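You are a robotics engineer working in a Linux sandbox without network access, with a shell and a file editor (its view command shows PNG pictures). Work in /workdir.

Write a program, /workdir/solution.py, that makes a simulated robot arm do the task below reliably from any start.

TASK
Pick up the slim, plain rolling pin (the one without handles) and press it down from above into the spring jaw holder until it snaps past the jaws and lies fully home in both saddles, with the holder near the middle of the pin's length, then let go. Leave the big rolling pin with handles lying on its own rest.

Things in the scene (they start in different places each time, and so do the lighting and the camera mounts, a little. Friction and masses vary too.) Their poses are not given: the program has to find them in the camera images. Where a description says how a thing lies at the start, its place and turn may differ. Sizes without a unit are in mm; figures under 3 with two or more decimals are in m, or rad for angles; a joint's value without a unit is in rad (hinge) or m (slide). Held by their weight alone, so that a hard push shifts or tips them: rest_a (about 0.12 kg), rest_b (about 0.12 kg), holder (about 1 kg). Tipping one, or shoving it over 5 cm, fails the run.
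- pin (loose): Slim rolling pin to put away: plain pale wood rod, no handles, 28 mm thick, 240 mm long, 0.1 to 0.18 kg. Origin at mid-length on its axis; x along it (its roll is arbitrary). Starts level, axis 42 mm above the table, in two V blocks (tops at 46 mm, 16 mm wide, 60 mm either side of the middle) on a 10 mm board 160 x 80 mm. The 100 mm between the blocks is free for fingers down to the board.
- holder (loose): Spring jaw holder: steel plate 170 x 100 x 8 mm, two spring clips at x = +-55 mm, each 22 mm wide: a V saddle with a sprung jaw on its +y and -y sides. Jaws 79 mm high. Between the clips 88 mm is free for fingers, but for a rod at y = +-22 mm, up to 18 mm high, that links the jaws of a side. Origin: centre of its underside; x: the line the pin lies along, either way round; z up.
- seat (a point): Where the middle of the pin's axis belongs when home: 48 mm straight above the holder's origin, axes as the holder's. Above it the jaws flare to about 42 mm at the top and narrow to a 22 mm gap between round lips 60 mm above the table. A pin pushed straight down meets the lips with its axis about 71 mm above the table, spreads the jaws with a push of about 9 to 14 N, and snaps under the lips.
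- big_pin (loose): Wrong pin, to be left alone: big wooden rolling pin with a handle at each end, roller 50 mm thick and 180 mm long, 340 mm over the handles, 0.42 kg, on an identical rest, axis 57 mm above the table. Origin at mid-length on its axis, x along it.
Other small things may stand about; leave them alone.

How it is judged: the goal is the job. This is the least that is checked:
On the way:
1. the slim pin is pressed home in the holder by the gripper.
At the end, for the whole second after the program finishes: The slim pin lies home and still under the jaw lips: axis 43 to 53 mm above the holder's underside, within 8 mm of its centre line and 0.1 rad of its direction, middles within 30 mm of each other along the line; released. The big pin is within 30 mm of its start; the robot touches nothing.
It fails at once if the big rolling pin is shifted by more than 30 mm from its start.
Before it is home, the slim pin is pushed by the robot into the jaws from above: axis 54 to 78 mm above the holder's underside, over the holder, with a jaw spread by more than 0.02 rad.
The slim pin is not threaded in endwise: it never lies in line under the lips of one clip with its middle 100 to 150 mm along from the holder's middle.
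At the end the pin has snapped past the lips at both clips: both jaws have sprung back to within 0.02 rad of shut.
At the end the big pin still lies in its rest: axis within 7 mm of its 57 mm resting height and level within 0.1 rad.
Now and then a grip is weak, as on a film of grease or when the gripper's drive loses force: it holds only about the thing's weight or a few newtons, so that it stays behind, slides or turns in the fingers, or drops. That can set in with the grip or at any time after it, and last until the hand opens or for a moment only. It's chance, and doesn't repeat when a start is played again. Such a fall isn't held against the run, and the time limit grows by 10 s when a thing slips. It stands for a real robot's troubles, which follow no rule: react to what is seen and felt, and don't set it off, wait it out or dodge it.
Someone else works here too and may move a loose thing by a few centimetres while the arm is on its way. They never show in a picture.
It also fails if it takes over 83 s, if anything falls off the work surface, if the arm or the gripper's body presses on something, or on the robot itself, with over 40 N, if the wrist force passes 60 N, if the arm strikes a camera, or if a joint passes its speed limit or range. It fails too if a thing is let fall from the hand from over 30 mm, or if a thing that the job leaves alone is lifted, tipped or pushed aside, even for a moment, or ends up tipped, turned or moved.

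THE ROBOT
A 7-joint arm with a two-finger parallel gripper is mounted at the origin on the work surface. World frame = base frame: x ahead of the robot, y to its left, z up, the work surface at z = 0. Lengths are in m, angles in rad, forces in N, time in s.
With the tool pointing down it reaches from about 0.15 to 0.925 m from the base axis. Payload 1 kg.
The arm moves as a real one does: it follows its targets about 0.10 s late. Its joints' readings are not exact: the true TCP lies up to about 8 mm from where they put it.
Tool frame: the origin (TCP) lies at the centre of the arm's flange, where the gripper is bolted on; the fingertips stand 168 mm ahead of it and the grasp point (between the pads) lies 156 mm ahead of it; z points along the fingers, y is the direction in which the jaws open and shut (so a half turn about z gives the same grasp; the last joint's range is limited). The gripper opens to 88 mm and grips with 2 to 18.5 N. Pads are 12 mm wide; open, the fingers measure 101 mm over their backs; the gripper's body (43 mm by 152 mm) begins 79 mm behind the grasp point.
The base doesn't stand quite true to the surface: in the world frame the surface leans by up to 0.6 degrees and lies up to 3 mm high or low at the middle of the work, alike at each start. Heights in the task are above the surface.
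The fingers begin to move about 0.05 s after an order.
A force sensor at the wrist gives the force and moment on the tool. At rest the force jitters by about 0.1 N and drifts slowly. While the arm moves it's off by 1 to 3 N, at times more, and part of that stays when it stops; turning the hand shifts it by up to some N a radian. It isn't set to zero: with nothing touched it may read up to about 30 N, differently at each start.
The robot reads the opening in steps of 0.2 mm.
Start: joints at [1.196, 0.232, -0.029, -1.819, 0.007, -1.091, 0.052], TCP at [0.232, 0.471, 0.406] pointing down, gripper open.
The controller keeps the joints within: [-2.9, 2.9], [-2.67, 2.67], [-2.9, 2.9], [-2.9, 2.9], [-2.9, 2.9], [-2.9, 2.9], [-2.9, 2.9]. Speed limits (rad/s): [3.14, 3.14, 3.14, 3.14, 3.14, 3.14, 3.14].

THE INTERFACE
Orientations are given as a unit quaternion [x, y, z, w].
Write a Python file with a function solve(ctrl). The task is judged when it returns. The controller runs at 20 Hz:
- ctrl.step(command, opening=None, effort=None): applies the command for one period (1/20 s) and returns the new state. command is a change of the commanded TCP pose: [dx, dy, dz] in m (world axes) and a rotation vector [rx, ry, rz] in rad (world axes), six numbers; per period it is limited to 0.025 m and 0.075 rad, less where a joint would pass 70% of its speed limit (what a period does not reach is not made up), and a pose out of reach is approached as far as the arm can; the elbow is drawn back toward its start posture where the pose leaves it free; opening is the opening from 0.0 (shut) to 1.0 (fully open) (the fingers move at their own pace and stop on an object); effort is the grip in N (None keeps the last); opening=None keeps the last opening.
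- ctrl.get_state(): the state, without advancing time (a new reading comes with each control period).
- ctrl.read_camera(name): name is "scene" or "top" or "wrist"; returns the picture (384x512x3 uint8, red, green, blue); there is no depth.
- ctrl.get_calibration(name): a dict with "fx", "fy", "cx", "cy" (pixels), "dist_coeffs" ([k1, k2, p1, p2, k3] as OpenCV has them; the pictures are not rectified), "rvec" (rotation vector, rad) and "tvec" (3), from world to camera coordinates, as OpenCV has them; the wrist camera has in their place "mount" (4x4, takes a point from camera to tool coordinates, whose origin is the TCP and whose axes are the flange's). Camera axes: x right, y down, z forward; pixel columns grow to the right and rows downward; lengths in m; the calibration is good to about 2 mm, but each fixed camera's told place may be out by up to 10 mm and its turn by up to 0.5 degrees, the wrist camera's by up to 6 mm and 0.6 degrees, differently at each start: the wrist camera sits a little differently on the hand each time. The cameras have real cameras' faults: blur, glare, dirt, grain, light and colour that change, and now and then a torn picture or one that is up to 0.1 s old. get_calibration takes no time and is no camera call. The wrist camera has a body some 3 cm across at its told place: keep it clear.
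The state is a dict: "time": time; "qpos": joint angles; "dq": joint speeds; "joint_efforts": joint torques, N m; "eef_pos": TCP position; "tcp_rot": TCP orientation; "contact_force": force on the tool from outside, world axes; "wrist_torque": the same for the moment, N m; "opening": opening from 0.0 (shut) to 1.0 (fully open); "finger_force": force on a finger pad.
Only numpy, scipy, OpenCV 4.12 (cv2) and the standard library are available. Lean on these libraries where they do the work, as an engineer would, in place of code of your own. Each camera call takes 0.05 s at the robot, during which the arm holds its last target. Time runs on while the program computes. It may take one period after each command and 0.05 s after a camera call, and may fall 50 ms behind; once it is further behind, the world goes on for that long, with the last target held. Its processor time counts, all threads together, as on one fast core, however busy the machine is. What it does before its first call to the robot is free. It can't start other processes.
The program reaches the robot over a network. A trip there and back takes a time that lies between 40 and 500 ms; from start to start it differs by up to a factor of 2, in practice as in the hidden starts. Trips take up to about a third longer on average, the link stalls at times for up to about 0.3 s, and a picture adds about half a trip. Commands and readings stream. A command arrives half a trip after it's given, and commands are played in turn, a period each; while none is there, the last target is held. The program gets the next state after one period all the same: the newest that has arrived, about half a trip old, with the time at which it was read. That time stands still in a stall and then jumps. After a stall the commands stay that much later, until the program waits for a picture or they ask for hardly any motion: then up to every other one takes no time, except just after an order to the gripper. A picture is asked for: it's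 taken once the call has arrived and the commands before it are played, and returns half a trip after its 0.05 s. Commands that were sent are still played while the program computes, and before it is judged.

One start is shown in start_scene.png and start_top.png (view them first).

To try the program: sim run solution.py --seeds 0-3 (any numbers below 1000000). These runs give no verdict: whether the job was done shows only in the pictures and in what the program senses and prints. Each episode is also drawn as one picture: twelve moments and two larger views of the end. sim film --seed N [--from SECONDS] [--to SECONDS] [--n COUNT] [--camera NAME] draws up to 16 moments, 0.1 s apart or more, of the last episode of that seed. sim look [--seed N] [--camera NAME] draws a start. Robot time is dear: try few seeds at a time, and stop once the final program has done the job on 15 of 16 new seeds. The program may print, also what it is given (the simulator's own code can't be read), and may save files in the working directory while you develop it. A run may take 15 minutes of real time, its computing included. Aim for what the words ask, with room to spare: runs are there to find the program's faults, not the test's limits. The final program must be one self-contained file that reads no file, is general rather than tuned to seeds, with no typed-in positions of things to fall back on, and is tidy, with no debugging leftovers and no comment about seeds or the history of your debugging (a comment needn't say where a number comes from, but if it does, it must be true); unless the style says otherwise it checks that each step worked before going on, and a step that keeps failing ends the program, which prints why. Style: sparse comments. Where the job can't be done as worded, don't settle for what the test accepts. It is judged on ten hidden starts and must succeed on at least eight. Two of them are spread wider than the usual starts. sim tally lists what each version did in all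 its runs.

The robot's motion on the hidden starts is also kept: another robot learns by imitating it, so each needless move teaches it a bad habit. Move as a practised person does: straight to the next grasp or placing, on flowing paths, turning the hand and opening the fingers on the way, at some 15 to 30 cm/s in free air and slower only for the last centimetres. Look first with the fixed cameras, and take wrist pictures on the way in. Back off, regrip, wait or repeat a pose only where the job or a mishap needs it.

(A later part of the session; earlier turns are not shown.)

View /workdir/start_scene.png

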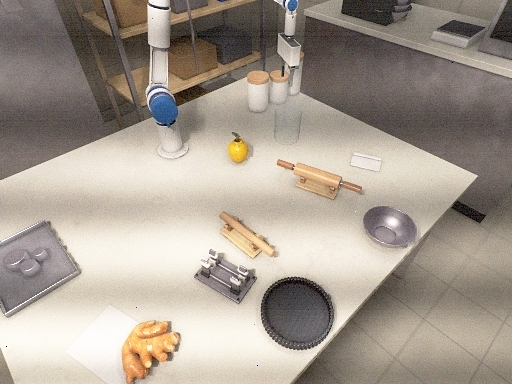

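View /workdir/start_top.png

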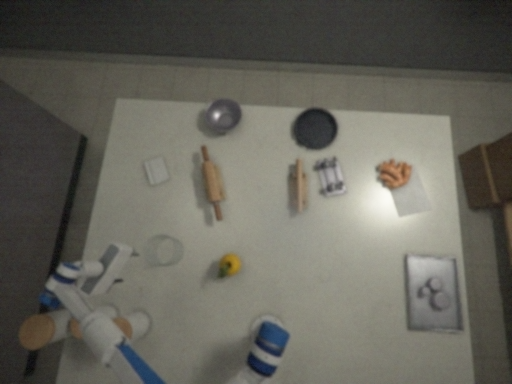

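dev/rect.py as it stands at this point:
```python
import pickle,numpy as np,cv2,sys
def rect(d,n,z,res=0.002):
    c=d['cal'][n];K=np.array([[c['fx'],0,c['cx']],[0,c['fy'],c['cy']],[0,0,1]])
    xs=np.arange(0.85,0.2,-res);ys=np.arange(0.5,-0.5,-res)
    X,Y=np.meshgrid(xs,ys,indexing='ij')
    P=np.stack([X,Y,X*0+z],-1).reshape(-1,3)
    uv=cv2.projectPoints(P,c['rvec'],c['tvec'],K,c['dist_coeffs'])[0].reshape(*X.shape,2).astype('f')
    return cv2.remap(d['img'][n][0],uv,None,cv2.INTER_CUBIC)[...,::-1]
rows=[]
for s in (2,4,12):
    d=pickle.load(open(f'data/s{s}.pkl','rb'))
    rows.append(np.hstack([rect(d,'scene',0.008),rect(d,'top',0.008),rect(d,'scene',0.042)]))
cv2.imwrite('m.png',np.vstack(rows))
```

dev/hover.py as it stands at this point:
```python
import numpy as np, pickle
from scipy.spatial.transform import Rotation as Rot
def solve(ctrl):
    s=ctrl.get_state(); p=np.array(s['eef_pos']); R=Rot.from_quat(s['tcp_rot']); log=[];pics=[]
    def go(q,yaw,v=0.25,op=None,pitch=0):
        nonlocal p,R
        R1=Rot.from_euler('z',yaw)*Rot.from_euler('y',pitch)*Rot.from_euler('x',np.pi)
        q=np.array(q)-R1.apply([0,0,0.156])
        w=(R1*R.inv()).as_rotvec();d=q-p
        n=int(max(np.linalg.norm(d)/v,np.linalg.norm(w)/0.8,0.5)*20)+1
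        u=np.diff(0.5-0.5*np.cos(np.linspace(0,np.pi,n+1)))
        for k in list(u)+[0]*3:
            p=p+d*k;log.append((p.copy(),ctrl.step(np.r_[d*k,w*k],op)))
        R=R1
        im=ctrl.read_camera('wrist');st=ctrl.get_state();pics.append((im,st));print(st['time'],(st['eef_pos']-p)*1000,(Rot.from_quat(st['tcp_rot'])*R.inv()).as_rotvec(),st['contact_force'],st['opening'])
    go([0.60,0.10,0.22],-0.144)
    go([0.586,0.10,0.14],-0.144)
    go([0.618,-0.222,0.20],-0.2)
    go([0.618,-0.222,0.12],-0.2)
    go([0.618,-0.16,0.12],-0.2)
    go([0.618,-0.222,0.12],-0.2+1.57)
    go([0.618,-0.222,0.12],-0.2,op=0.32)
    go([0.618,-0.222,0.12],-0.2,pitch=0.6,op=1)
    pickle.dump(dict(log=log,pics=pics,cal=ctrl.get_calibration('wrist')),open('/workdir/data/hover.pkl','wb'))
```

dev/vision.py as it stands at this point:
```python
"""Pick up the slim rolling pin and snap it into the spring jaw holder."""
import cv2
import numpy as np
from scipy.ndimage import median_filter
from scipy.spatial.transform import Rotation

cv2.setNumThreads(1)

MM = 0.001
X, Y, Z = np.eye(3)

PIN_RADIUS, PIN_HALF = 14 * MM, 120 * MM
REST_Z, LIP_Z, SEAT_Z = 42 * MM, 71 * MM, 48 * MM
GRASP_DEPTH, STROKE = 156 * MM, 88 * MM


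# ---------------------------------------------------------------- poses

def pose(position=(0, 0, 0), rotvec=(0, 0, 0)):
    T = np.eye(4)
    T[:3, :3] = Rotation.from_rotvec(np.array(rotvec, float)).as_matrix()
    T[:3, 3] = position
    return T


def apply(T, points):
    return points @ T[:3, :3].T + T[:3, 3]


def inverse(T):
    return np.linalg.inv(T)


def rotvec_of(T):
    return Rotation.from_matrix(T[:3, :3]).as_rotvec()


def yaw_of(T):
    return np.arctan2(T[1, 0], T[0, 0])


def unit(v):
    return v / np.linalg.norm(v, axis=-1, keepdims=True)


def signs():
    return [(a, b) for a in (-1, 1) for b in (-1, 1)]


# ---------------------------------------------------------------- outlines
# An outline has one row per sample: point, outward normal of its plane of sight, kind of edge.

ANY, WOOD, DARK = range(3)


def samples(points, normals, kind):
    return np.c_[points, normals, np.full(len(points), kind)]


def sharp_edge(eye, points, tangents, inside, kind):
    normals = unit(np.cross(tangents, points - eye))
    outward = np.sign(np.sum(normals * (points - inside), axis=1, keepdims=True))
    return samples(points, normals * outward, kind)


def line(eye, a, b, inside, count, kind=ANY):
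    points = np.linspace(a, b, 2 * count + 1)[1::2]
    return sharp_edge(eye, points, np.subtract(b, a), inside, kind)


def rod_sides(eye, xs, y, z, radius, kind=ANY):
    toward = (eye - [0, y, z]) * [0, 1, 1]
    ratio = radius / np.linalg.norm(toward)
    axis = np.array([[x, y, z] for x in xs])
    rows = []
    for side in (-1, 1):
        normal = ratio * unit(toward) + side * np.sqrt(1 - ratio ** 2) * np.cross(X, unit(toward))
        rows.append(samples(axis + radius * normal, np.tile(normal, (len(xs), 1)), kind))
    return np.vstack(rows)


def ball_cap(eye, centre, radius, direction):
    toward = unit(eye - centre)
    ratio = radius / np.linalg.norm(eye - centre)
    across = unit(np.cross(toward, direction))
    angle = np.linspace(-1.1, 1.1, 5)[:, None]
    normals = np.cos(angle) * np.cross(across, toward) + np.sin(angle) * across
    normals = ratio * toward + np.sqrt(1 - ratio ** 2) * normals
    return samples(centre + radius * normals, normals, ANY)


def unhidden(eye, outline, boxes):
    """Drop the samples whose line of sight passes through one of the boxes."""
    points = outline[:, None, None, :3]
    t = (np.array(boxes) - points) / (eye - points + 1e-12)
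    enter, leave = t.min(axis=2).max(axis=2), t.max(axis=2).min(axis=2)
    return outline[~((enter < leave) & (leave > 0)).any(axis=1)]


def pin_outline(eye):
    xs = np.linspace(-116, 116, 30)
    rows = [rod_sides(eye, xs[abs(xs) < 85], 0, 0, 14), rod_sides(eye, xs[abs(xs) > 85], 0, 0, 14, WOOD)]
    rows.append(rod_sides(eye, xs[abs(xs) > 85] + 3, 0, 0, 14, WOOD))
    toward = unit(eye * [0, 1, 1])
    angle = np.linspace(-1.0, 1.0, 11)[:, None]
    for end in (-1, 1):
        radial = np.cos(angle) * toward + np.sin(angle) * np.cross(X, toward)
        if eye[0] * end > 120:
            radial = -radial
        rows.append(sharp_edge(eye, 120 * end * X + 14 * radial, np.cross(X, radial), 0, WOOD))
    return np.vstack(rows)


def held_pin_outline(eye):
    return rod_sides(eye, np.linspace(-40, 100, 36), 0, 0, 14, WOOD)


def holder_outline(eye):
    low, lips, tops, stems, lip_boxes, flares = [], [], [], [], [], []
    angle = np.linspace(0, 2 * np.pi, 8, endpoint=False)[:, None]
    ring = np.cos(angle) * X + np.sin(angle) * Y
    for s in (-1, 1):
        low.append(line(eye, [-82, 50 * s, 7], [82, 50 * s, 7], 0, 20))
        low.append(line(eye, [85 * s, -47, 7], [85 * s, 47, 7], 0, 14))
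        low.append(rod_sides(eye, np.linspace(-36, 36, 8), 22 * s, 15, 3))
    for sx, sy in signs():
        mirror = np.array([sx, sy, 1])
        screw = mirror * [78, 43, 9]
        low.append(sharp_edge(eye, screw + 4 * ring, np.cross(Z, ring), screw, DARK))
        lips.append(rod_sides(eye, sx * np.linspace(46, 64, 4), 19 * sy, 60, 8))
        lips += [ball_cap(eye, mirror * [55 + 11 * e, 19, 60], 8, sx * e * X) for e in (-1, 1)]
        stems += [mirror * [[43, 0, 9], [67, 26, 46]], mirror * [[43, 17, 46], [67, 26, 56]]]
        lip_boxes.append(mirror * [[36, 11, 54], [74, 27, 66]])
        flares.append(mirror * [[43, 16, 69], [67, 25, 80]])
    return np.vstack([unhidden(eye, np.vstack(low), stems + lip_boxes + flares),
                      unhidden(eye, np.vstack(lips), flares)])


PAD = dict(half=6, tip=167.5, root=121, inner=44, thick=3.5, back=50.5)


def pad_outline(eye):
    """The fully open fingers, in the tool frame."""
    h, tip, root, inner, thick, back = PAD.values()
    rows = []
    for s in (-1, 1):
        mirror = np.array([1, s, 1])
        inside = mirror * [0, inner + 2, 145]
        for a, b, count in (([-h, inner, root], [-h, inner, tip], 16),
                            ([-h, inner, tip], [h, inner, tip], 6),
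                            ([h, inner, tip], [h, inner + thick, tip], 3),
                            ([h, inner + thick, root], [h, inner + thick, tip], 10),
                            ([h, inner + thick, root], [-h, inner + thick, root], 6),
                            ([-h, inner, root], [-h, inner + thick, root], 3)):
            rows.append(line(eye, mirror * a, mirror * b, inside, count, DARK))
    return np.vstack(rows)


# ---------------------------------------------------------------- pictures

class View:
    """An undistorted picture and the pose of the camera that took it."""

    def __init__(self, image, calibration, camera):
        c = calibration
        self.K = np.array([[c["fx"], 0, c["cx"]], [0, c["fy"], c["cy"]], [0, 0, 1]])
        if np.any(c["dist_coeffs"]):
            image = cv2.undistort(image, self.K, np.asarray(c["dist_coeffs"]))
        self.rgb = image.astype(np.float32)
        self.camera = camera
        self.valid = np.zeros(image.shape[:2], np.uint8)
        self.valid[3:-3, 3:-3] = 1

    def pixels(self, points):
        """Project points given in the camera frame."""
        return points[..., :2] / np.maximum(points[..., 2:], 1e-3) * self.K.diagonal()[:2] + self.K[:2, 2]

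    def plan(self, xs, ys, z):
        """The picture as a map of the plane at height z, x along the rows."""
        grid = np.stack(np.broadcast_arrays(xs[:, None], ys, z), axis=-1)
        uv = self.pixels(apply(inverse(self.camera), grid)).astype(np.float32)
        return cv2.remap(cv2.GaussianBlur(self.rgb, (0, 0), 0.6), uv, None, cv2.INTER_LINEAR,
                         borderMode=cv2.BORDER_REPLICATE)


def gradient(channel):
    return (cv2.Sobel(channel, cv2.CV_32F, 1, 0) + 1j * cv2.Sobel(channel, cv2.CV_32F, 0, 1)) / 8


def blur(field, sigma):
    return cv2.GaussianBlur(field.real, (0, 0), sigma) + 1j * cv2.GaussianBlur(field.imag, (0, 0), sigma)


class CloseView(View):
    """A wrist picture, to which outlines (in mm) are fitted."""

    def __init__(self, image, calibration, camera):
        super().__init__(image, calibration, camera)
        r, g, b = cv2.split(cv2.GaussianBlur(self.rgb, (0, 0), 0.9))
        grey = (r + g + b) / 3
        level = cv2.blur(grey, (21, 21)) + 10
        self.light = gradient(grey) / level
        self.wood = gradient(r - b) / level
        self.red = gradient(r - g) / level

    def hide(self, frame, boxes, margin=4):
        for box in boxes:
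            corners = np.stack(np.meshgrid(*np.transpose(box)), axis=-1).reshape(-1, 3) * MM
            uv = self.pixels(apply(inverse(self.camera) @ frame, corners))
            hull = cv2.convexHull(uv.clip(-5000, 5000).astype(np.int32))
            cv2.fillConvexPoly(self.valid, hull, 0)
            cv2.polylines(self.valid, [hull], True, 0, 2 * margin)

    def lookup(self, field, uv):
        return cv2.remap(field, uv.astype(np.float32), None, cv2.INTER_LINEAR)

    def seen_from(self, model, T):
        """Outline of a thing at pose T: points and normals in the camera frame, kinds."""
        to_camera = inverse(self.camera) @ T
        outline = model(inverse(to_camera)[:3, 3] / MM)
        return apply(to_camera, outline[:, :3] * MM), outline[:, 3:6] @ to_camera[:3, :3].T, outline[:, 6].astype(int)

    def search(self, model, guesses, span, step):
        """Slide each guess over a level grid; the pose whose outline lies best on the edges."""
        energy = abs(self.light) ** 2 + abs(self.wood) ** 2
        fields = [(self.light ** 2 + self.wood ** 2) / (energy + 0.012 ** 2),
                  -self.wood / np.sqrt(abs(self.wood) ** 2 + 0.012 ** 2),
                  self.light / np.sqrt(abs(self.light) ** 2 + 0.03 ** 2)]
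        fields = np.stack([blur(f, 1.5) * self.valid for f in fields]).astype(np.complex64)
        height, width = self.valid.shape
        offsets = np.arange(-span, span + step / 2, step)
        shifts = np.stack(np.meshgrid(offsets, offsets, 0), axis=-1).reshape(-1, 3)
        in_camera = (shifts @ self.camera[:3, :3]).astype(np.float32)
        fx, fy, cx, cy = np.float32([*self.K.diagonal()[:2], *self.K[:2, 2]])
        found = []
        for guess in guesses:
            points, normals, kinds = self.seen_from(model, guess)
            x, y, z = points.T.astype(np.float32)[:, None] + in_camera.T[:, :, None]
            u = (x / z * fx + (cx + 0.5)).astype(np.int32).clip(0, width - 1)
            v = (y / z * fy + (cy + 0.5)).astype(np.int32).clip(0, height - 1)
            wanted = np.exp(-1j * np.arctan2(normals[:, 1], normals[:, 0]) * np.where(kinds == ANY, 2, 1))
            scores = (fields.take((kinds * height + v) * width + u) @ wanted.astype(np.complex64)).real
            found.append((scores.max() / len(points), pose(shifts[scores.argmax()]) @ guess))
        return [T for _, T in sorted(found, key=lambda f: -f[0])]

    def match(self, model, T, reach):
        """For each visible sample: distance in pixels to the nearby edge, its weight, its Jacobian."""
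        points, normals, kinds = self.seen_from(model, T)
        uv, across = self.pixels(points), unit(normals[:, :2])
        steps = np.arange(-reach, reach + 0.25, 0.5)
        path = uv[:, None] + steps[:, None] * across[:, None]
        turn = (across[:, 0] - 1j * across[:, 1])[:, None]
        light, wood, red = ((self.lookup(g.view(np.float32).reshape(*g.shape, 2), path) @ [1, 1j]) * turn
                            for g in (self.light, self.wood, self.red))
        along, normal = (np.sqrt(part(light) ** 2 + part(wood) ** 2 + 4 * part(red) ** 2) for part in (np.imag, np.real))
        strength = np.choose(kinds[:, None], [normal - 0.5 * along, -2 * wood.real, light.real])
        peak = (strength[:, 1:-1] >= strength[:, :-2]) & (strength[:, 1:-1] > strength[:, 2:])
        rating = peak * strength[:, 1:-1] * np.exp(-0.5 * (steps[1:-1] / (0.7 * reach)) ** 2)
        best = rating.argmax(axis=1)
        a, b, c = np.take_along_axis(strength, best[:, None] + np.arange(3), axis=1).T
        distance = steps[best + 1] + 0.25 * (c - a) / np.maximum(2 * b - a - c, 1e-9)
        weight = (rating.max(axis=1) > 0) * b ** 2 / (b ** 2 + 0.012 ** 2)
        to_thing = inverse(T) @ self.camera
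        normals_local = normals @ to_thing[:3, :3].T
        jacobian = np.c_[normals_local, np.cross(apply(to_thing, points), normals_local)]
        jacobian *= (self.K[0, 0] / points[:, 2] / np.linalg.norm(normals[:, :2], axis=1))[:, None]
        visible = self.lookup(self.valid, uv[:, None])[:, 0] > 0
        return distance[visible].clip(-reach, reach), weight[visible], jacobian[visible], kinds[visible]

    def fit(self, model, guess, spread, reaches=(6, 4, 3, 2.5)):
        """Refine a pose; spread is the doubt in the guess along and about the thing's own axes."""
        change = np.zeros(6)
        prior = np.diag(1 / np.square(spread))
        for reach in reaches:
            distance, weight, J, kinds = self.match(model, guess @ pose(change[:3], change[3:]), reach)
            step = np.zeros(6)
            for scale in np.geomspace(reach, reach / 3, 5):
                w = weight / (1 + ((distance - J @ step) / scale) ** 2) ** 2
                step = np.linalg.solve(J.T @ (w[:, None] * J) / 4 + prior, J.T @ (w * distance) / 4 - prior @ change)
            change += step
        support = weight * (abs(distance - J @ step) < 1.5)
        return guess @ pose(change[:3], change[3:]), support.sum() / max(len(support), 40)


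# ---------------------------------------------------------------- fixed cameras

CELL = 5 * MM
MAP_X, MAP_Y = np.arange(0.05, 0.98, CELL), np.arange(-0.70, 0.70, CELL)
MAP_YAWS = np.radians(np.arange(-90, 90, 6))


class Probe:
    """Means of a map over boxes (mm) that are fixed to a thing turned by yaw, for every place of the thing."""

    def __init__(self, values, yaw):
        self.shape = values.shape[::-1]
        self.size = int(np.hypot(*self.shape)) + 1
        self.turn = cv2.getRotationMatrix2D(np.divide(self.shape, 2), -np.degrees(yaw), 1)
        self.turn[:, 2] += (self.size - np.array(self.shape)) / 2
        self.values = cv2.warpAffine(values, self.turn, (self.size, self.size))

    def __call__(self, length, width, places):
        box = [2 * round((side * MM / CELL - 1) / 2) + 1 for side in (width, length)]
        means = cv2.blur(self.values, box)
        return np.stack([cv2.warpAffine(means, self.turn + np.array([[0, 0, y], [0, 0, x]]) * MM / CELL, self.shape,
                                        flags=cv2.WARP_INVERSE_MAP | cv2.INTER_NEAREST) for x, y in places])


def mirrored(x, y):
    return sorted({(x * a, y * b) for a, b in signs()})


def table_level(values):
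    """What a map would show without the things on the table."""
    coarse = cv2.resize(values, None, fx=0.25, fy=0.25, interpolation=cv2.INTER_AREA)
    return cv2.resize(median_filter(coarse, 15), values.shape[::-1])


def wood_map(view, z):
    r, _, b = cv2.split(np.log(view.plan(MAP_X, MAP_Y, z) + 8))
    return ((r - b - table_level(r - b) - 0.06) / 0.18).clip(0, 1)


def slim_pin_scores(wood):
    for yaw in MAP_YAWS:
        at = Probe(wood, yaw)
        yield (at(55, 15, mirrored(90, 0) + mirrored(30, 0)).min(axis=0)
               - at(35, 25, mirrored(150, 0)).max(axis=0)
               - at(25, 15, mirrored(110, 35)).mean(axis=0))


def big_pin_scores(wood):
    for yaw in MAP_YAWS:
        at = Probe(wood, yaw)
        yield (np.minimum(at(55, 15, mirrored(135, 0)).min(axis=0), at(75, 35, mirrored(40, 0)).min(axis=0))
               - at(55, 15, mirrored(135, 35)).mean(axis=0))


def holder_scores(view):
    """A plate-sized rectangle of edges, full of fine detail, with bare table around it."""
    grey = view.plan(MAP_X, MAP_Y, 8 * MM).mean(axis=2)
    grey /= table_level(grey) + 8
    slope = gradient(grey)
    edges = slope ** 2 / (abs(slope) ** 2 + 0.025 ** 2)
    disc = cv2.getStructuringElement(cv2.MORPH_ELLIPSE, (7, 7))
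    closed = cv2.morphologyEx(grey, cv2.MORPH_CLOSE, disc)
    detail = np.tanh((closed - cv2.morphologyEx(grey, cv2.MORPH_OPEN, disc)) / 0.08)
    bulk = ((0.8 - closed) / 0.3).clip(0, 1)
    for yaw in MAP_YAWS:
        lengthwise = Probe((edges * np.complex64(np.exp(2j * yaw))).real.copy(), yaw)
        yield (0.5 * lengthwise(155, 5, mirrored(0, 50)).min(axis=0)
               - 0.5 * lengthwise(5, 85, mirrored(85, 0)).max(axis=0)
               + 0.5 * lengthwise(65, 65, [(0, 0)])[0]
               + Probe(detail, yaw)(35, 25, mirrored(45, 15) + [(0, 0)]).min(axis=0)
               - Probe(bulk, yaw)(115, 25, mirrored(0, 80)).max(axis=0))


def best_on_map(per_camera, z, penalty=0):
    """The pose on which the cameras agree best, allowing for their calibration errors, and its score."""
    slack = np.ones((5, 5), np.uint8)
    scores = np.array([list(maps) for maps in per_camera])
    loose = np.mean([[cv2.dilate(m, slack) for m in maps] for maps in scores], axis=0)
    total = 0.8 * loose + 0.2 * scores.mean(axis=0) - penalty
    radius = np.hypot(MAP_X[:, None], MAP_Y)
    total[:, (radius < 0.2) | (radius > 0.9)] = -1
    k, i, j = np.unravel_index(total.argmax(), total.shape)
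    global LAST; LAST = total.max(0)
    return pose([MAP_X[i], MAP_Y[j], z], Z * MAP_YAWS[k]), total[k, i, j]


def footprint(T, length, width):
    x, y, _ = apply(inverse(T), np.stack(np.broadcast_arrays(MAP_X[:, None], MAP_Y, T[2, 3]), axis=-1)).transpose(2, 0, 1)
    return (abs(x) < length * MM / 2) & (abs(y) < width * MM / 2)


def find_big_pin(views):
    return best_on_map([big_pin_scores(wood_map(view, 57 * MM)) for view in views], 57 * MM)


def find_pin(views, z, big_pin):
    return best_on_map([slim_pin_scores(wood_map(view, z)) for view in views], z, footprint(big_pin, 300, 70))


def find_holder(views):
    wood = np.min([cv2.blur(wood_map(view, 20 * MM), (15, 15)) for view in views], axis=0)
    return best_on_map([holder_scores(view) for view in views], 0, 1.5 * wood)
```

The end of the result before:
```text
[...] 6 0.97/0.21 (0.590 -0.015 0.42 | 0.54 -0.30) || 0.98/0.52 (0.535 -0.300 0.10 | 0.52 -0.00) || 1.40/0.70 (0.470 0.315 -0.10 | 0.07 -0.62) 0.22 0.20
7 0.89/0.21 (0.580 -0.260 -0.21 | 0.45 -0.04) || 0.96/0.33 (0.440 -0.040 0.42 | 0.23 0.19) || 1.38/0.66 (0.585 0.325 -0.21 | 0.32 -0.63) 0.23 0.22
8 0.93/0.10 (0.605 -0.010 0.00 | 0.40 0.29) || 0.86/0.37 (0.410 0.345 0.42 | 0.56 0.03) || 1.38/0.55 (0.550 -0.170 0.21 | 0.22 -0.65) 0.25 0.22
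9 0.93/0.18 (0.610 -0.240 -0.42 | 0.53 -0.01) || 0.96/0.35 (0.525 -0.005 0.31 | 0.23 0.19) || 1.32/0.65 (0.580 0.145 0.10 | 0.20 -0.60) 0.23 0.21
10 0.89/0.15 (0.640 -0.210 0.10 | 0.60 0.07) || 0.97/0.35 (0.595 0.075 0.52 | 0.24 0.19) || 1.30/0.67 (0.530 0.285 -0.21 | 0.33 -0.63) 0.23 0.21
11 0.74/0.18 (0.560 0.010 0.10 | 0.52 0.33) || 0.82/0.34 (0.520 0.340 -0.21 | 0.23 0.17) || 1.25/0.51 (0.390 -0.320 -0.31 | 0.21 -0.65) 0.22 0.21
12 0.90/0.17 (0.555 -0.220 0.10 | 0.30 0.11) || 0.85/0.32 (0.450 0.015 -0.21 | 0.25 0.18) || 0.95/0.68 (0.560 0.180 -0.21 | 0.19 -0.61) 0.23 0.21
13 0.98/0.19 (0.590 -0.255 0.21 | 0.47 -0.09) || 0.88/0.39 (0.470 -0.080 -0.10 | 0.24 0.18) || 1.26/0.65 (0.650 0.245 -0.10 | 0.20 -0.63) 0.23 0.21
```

```bash
cd /workdir; sed -i 's/np.arange(0.05, 0.98, CELL), np.arange(-0.70, 0.70, CELL)/np.arange(0.05, 0.98, CELL), np.arange(-0.62, 0.62, CELL)/' dev/vision.py; cat > dev/t_close.py <<'E'
import sys,pickle,time,glob;sys.path.insert(0,'dev')
from vision import *
import vision
np.set_printoptions(precision=1,suppress=True,linewidth=200)
def draw(v,items,k=2):
    o=cv2.resize(v.rgb[...,::-1]*(0.6+0.4*v.valid[...,None]),None,fx=k,fy=k,interpolation=cv2.INTER_CUBIC).clip(0,255).astype(np.uint8)
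    for m,T in items:
        p,n,kk=v.seen_from(m,T)
        for u,c in zip(v.pixels(p),kk): cv2.circle(o,tuple(int(round(a)) for a in (u+.5)*k-.5),1,[(0,0,255),(255,0,0),(0,255,0)][c],-1)
    return o
def pads(v,T):
    g=v.search(pad_outline,[T],.008,.001)[0]
    return v.fit(pad_outline,g,[.005,.005,.005,1e-4,1e-4,1e-4])
if __name__=='__main__':
  out=[]
  for s in range(14):
    d=pickle.load(open(f'data/s{s}.pkl','rb'));c=d['cal']['wrist'];t=time.process_time()
    F=pose(rotvec=X*np.pi)
    v=CloseView(d['img']['wrist'][0],c,F@c['mount']);T,q=pads(v,F)
    print(s,(inverse(F)@T)[:3,3]*1000,round(q,2),round(time.process_time()-t,3))
    if s in(0,2,9):out.append(draw(v,[(pad_outline,T)],3)[600:1100,300:])
  cv2.imwrite('m2.png',np.vstack(out))
  d=pickle.load(open('data/hover.pkl','rb'));c=d['cal'];out=[]
  for i,(im,s) in enumerate(d['pics']):
    F=pose(s['eef_pos'],Rotation.from_quat(s['tcp_rot']).as_rotvec());t=time.process_time()
    v=CloseView(im,c,F@c['mount'])
    if i<6:
        T,q=pads(v,F);off=inverse(F)@T
    v.camera=F@inverse(off)@c['mount']
    m,g=(pin_outline,pose([.595,.1,.042],Z*-.21)) if i<2 else (holder_outline,pose([.63,-.225,0],Z*-.21))
    G=v.search(m,[g@pose(rotvec=Z*a) for a in np.arange(-.24,.25,.04)],.048,.003)
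    T,q2=v.fit(m,G[0],[.01,.01,.01,1e-4,.01,.1] if i<2 else [.01,.01,.01,.008,.008,.1])
    print(i,off[:3,3]*1000,round(q,2),T[:3,3]*1000,rotvec_of(T)*1000,round(q2,2),round(time.process_time()-t,3))
    out.append(draw(v,[(m,T)]))
  cv2.imwrite('m.png',np.vstack([np.hstack(out[:2]),np.hstack([out[3],out[5]])]))
E
python3 dev/t_close.py
```

View /workdir/m.png

View /workdir/m2.png

```text
0 [-1.   3.3 -3.8] 0.57 0.14
1 [-0.2 -2.6 -3.3] 0.59 0.079
2 [-2.6  2.  -2.2] 0.62 0.065
3 [ 2.5  1.6 -4.7] 0.56 0.065
4 [ 3.6  1.5 -0.1] 0.62 0.064
5 [ 6.1  2.6 -1.1] 0.57 0.077
6 [ 1.9  3.2 -0.8] 0.44 0.065
7 [ 2.2 -0.3 -3.8] 0.63 0.077
8 [ 0.5 -1.  -2.6] 0.51 0.066
9 [ 1.9  3.6 -3.3] 0.51 0.077
10 [-1.1 -2.4 -1.3] 0.64 0.077
11 [-2.6  2.9 -0.6] 0.59 0.065
12 [3.8 0.9 0.1] 0.39 0.065
13 [ 1.8  4.2 -2.5] 0.5 0.064
0 [-2.6  2.  -1.9] 0.62 [592.   91.9  36.9] [   0.1    1.  -185.1] 0.86 0.207
1 [-2.5  2.  -2. ] 0.59 [590.8  91.   35.9] [  -0.    -0.3 -186.8] 0.94 0.209
2 [-2.6  2.  -2. ] 0.62 [ 637.4 -238.3   -1.4] [  -0.7   -0.1 -259.3] 0.67 0.399
3 [-2.5  1.9 -2.2] 0.6 [ 638.3 -239.9   -1.3] [  -0.8   -0.9 -261.9] 0.61 0.383
4 [-2.5  1.9 -2.2] 0.63 [ 637.1 -241.2   -0.3] [   0.1   -0.  -260.6] 0.59 0.366
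5 [-5.   1.2  0.6] 0.54 [ 639.3 -239.3    3.5] [  -4.2    1.3 -265.8] 0.55 0.352
6 [-5.   1.2  0.6] 0.54 [ 640.2 -240.6    1.5] [   0.9   -1.1 -260.7] 0.6 0.336
7 [-5.   1.2  0.6] 0.54 [ 636.6 -240.     2.8] [  -2.8   -1.  -251.1] 0.71 0.318
```

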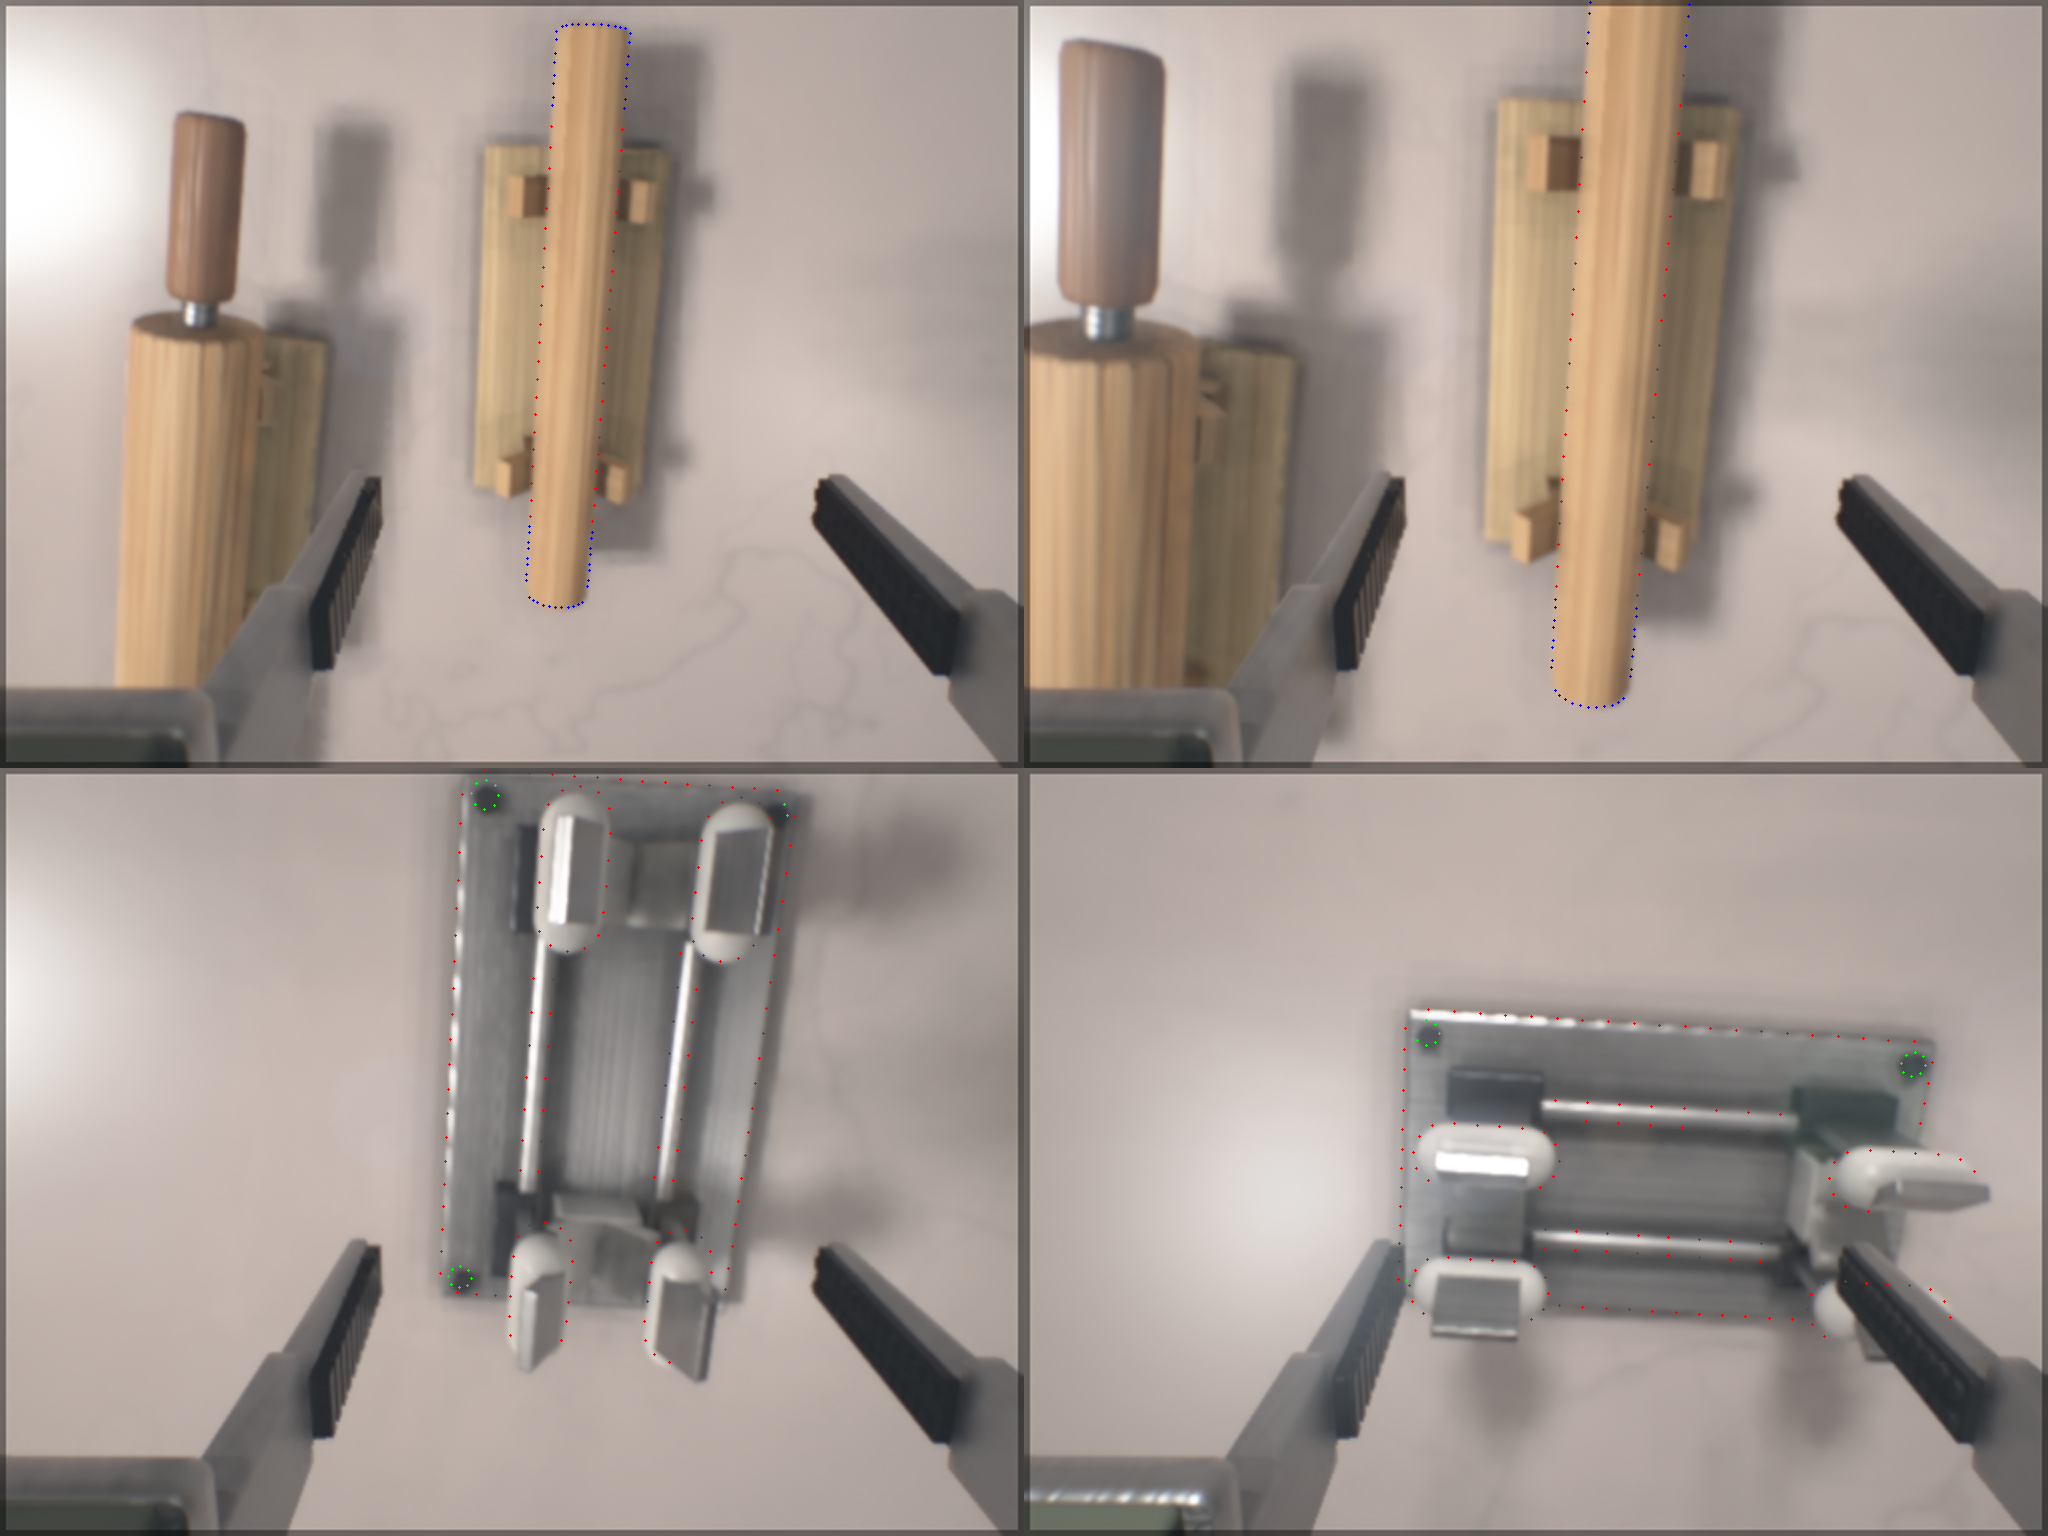

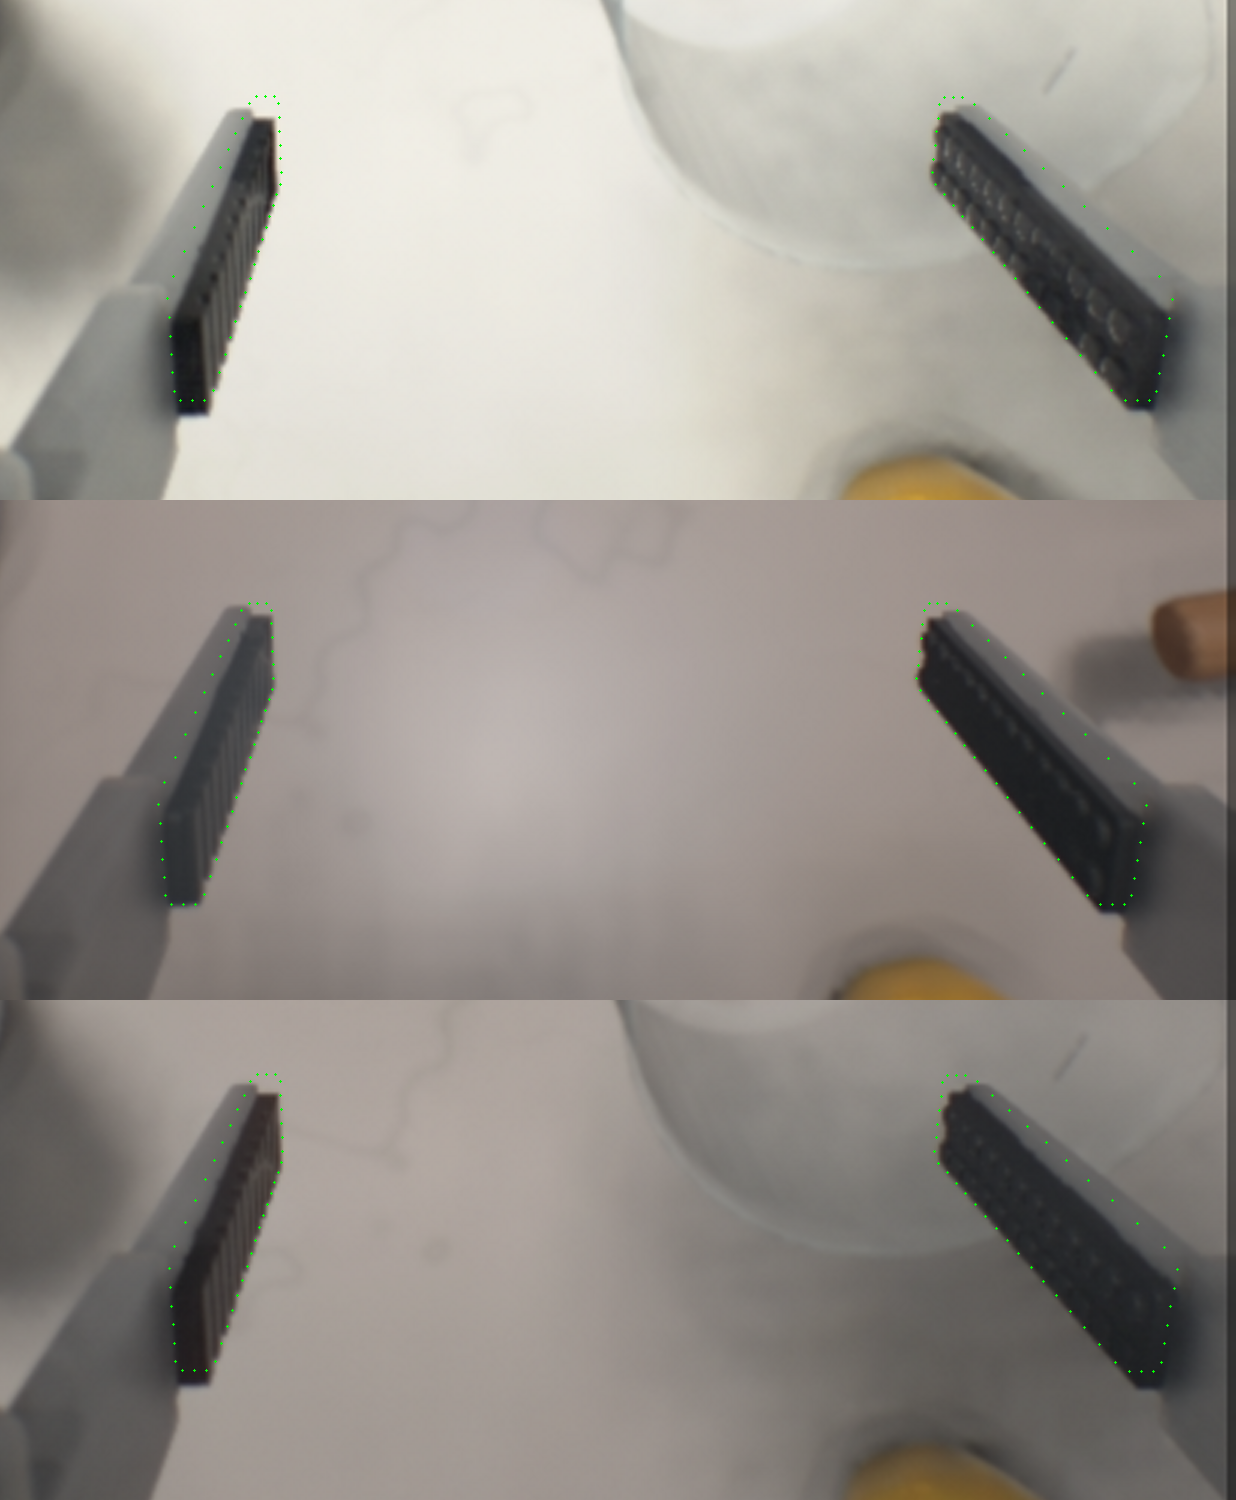

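```bash
cd /workdir; python3 - <<'E'
s=open('dev/vision.py').read()
a=s.index('PAD = ');b=s.index('# ---------------------------------------------------------------- pictures')
s=s[:a]+'''PAD = dict(half=5, tip=167, root=122, inner=44, outer=47, back=50.5, fh=6, ftip=168)


def pad_outline(eye):
    """The fully open fingers, in the tool frame."""
    h, tip, root, inner, outer, back, fh, ftip = PAD.values()
    rows = []
    for s in (-1, 1):
        mirror = np.array([1, s, 1])
        for a, b, count in (([-h, inner, root], [-h, inner, tip], 14),
                            ([-h, inner, tip], [h, inner, tip], 6),
                            ([h, inner, tip], [h, outer, tip], 3),
                            ([h, outer, root], [h, outer, tip], 8),
                            ([h, outer, root], [-h, outer, root], 5),
                            ([-h, inner, root], [-h, outer, root], 4),
                            ([fh, back, 130], [fh, back, ftip], 8),
                            ([fh, outer, ftip], [fh, back, ftip], 3)):
            rows.append(line(eye, mirror * a, mirror * b, mirror * [0, 45.5, 145], count, DARK))
    return np.vstack(rows)


'''+s[b:]
open('dev/vision.py','w').write(s)
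E
cat > dev/t_pad.py <<'E'
import sys;sys.path.insert(0,'dev')
from t_close import *
from scipy.optimize import minimize
F=pose(rotvec=X*np.pi);V=[]
for s in range(14):
    d=pickle.load(open(f'data/s{s}.pkl','rb'));c=d['cal']['wrist']
    v=CloseView(d['img']['wrist'][0],c,F@c['mount']);V.append((v,pads(v,F)[0]))
keys=['half','tip','root','outer','back','fh']
def cost(x):
    PAD.update(zip(keys,x));e=0
    for v,T in V:
        T,q=v.fit(pad_outline,T,[.005,.005,.005,1e-4,1e-4,1e-4],(4,3));d,w,_,_=v.match(pad_outline,T,3)
        e-=np.mean(w/(1+d**2))
    return e/14
x=np.array([PAD[k] for k in keys],float)
r=minimize(cost,x,method='Nelder-Mead',options=dict(maxfev=250,initial_simplex=np.vstack([x,x+np.eye(6)*.7])));print(cost(r.x),PAD)
out=[]
for v,T in V:
    T,q=pads(v,F);print((inverse(F)@T)[:3,3]*1000,round(q,2));out.append(draw(v,[(pad_outline,T)],3)[600:1100,300:])
cv2.imwrite('m2.png',np.vstack([out[0],out[2],out[12]]))
E
python3 dev/t_pad.py
```

View /workdir/m2.png

```text
-0.6826734299675241 {'half': np.float64(4.823019822639101), 'tip': np.float64(168.06340449758216), 'root': np.float64(120.90766518787612), 'inner': 44, 'outer': np.float64(46.93099165781217), 'back': np.float64(50.873435479321245), 'fh': np.float64(5.830450418023116), 'ftip': 168}
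[-2.3  3.3 -4.9] 0.89
[-1.3 -2.7 -4.8] 0.92
[-3.7  1.9 -2.7] 0.81
[ 1.2  1.5 -2.3] 0.5
[2.3 1.4 0.7] 0.91
[ 5.   2.6 -1.1] 0.9
[ 0.7  3.2 -0.7] 0.53
[ 0.9 -0.4 -5.4] 0.86
[-0.7 -1.  -4.8] 0.84
[ 0.8  3.6 -5.5] 0.92
[-2.4 -2.4 -0.6] 0.93
[-3.8  2.8 -1.5] 0.9
[ 2.6  0.8 -7.1] 0.94
[ 0.6  4.1 -4.2] 0.72
```

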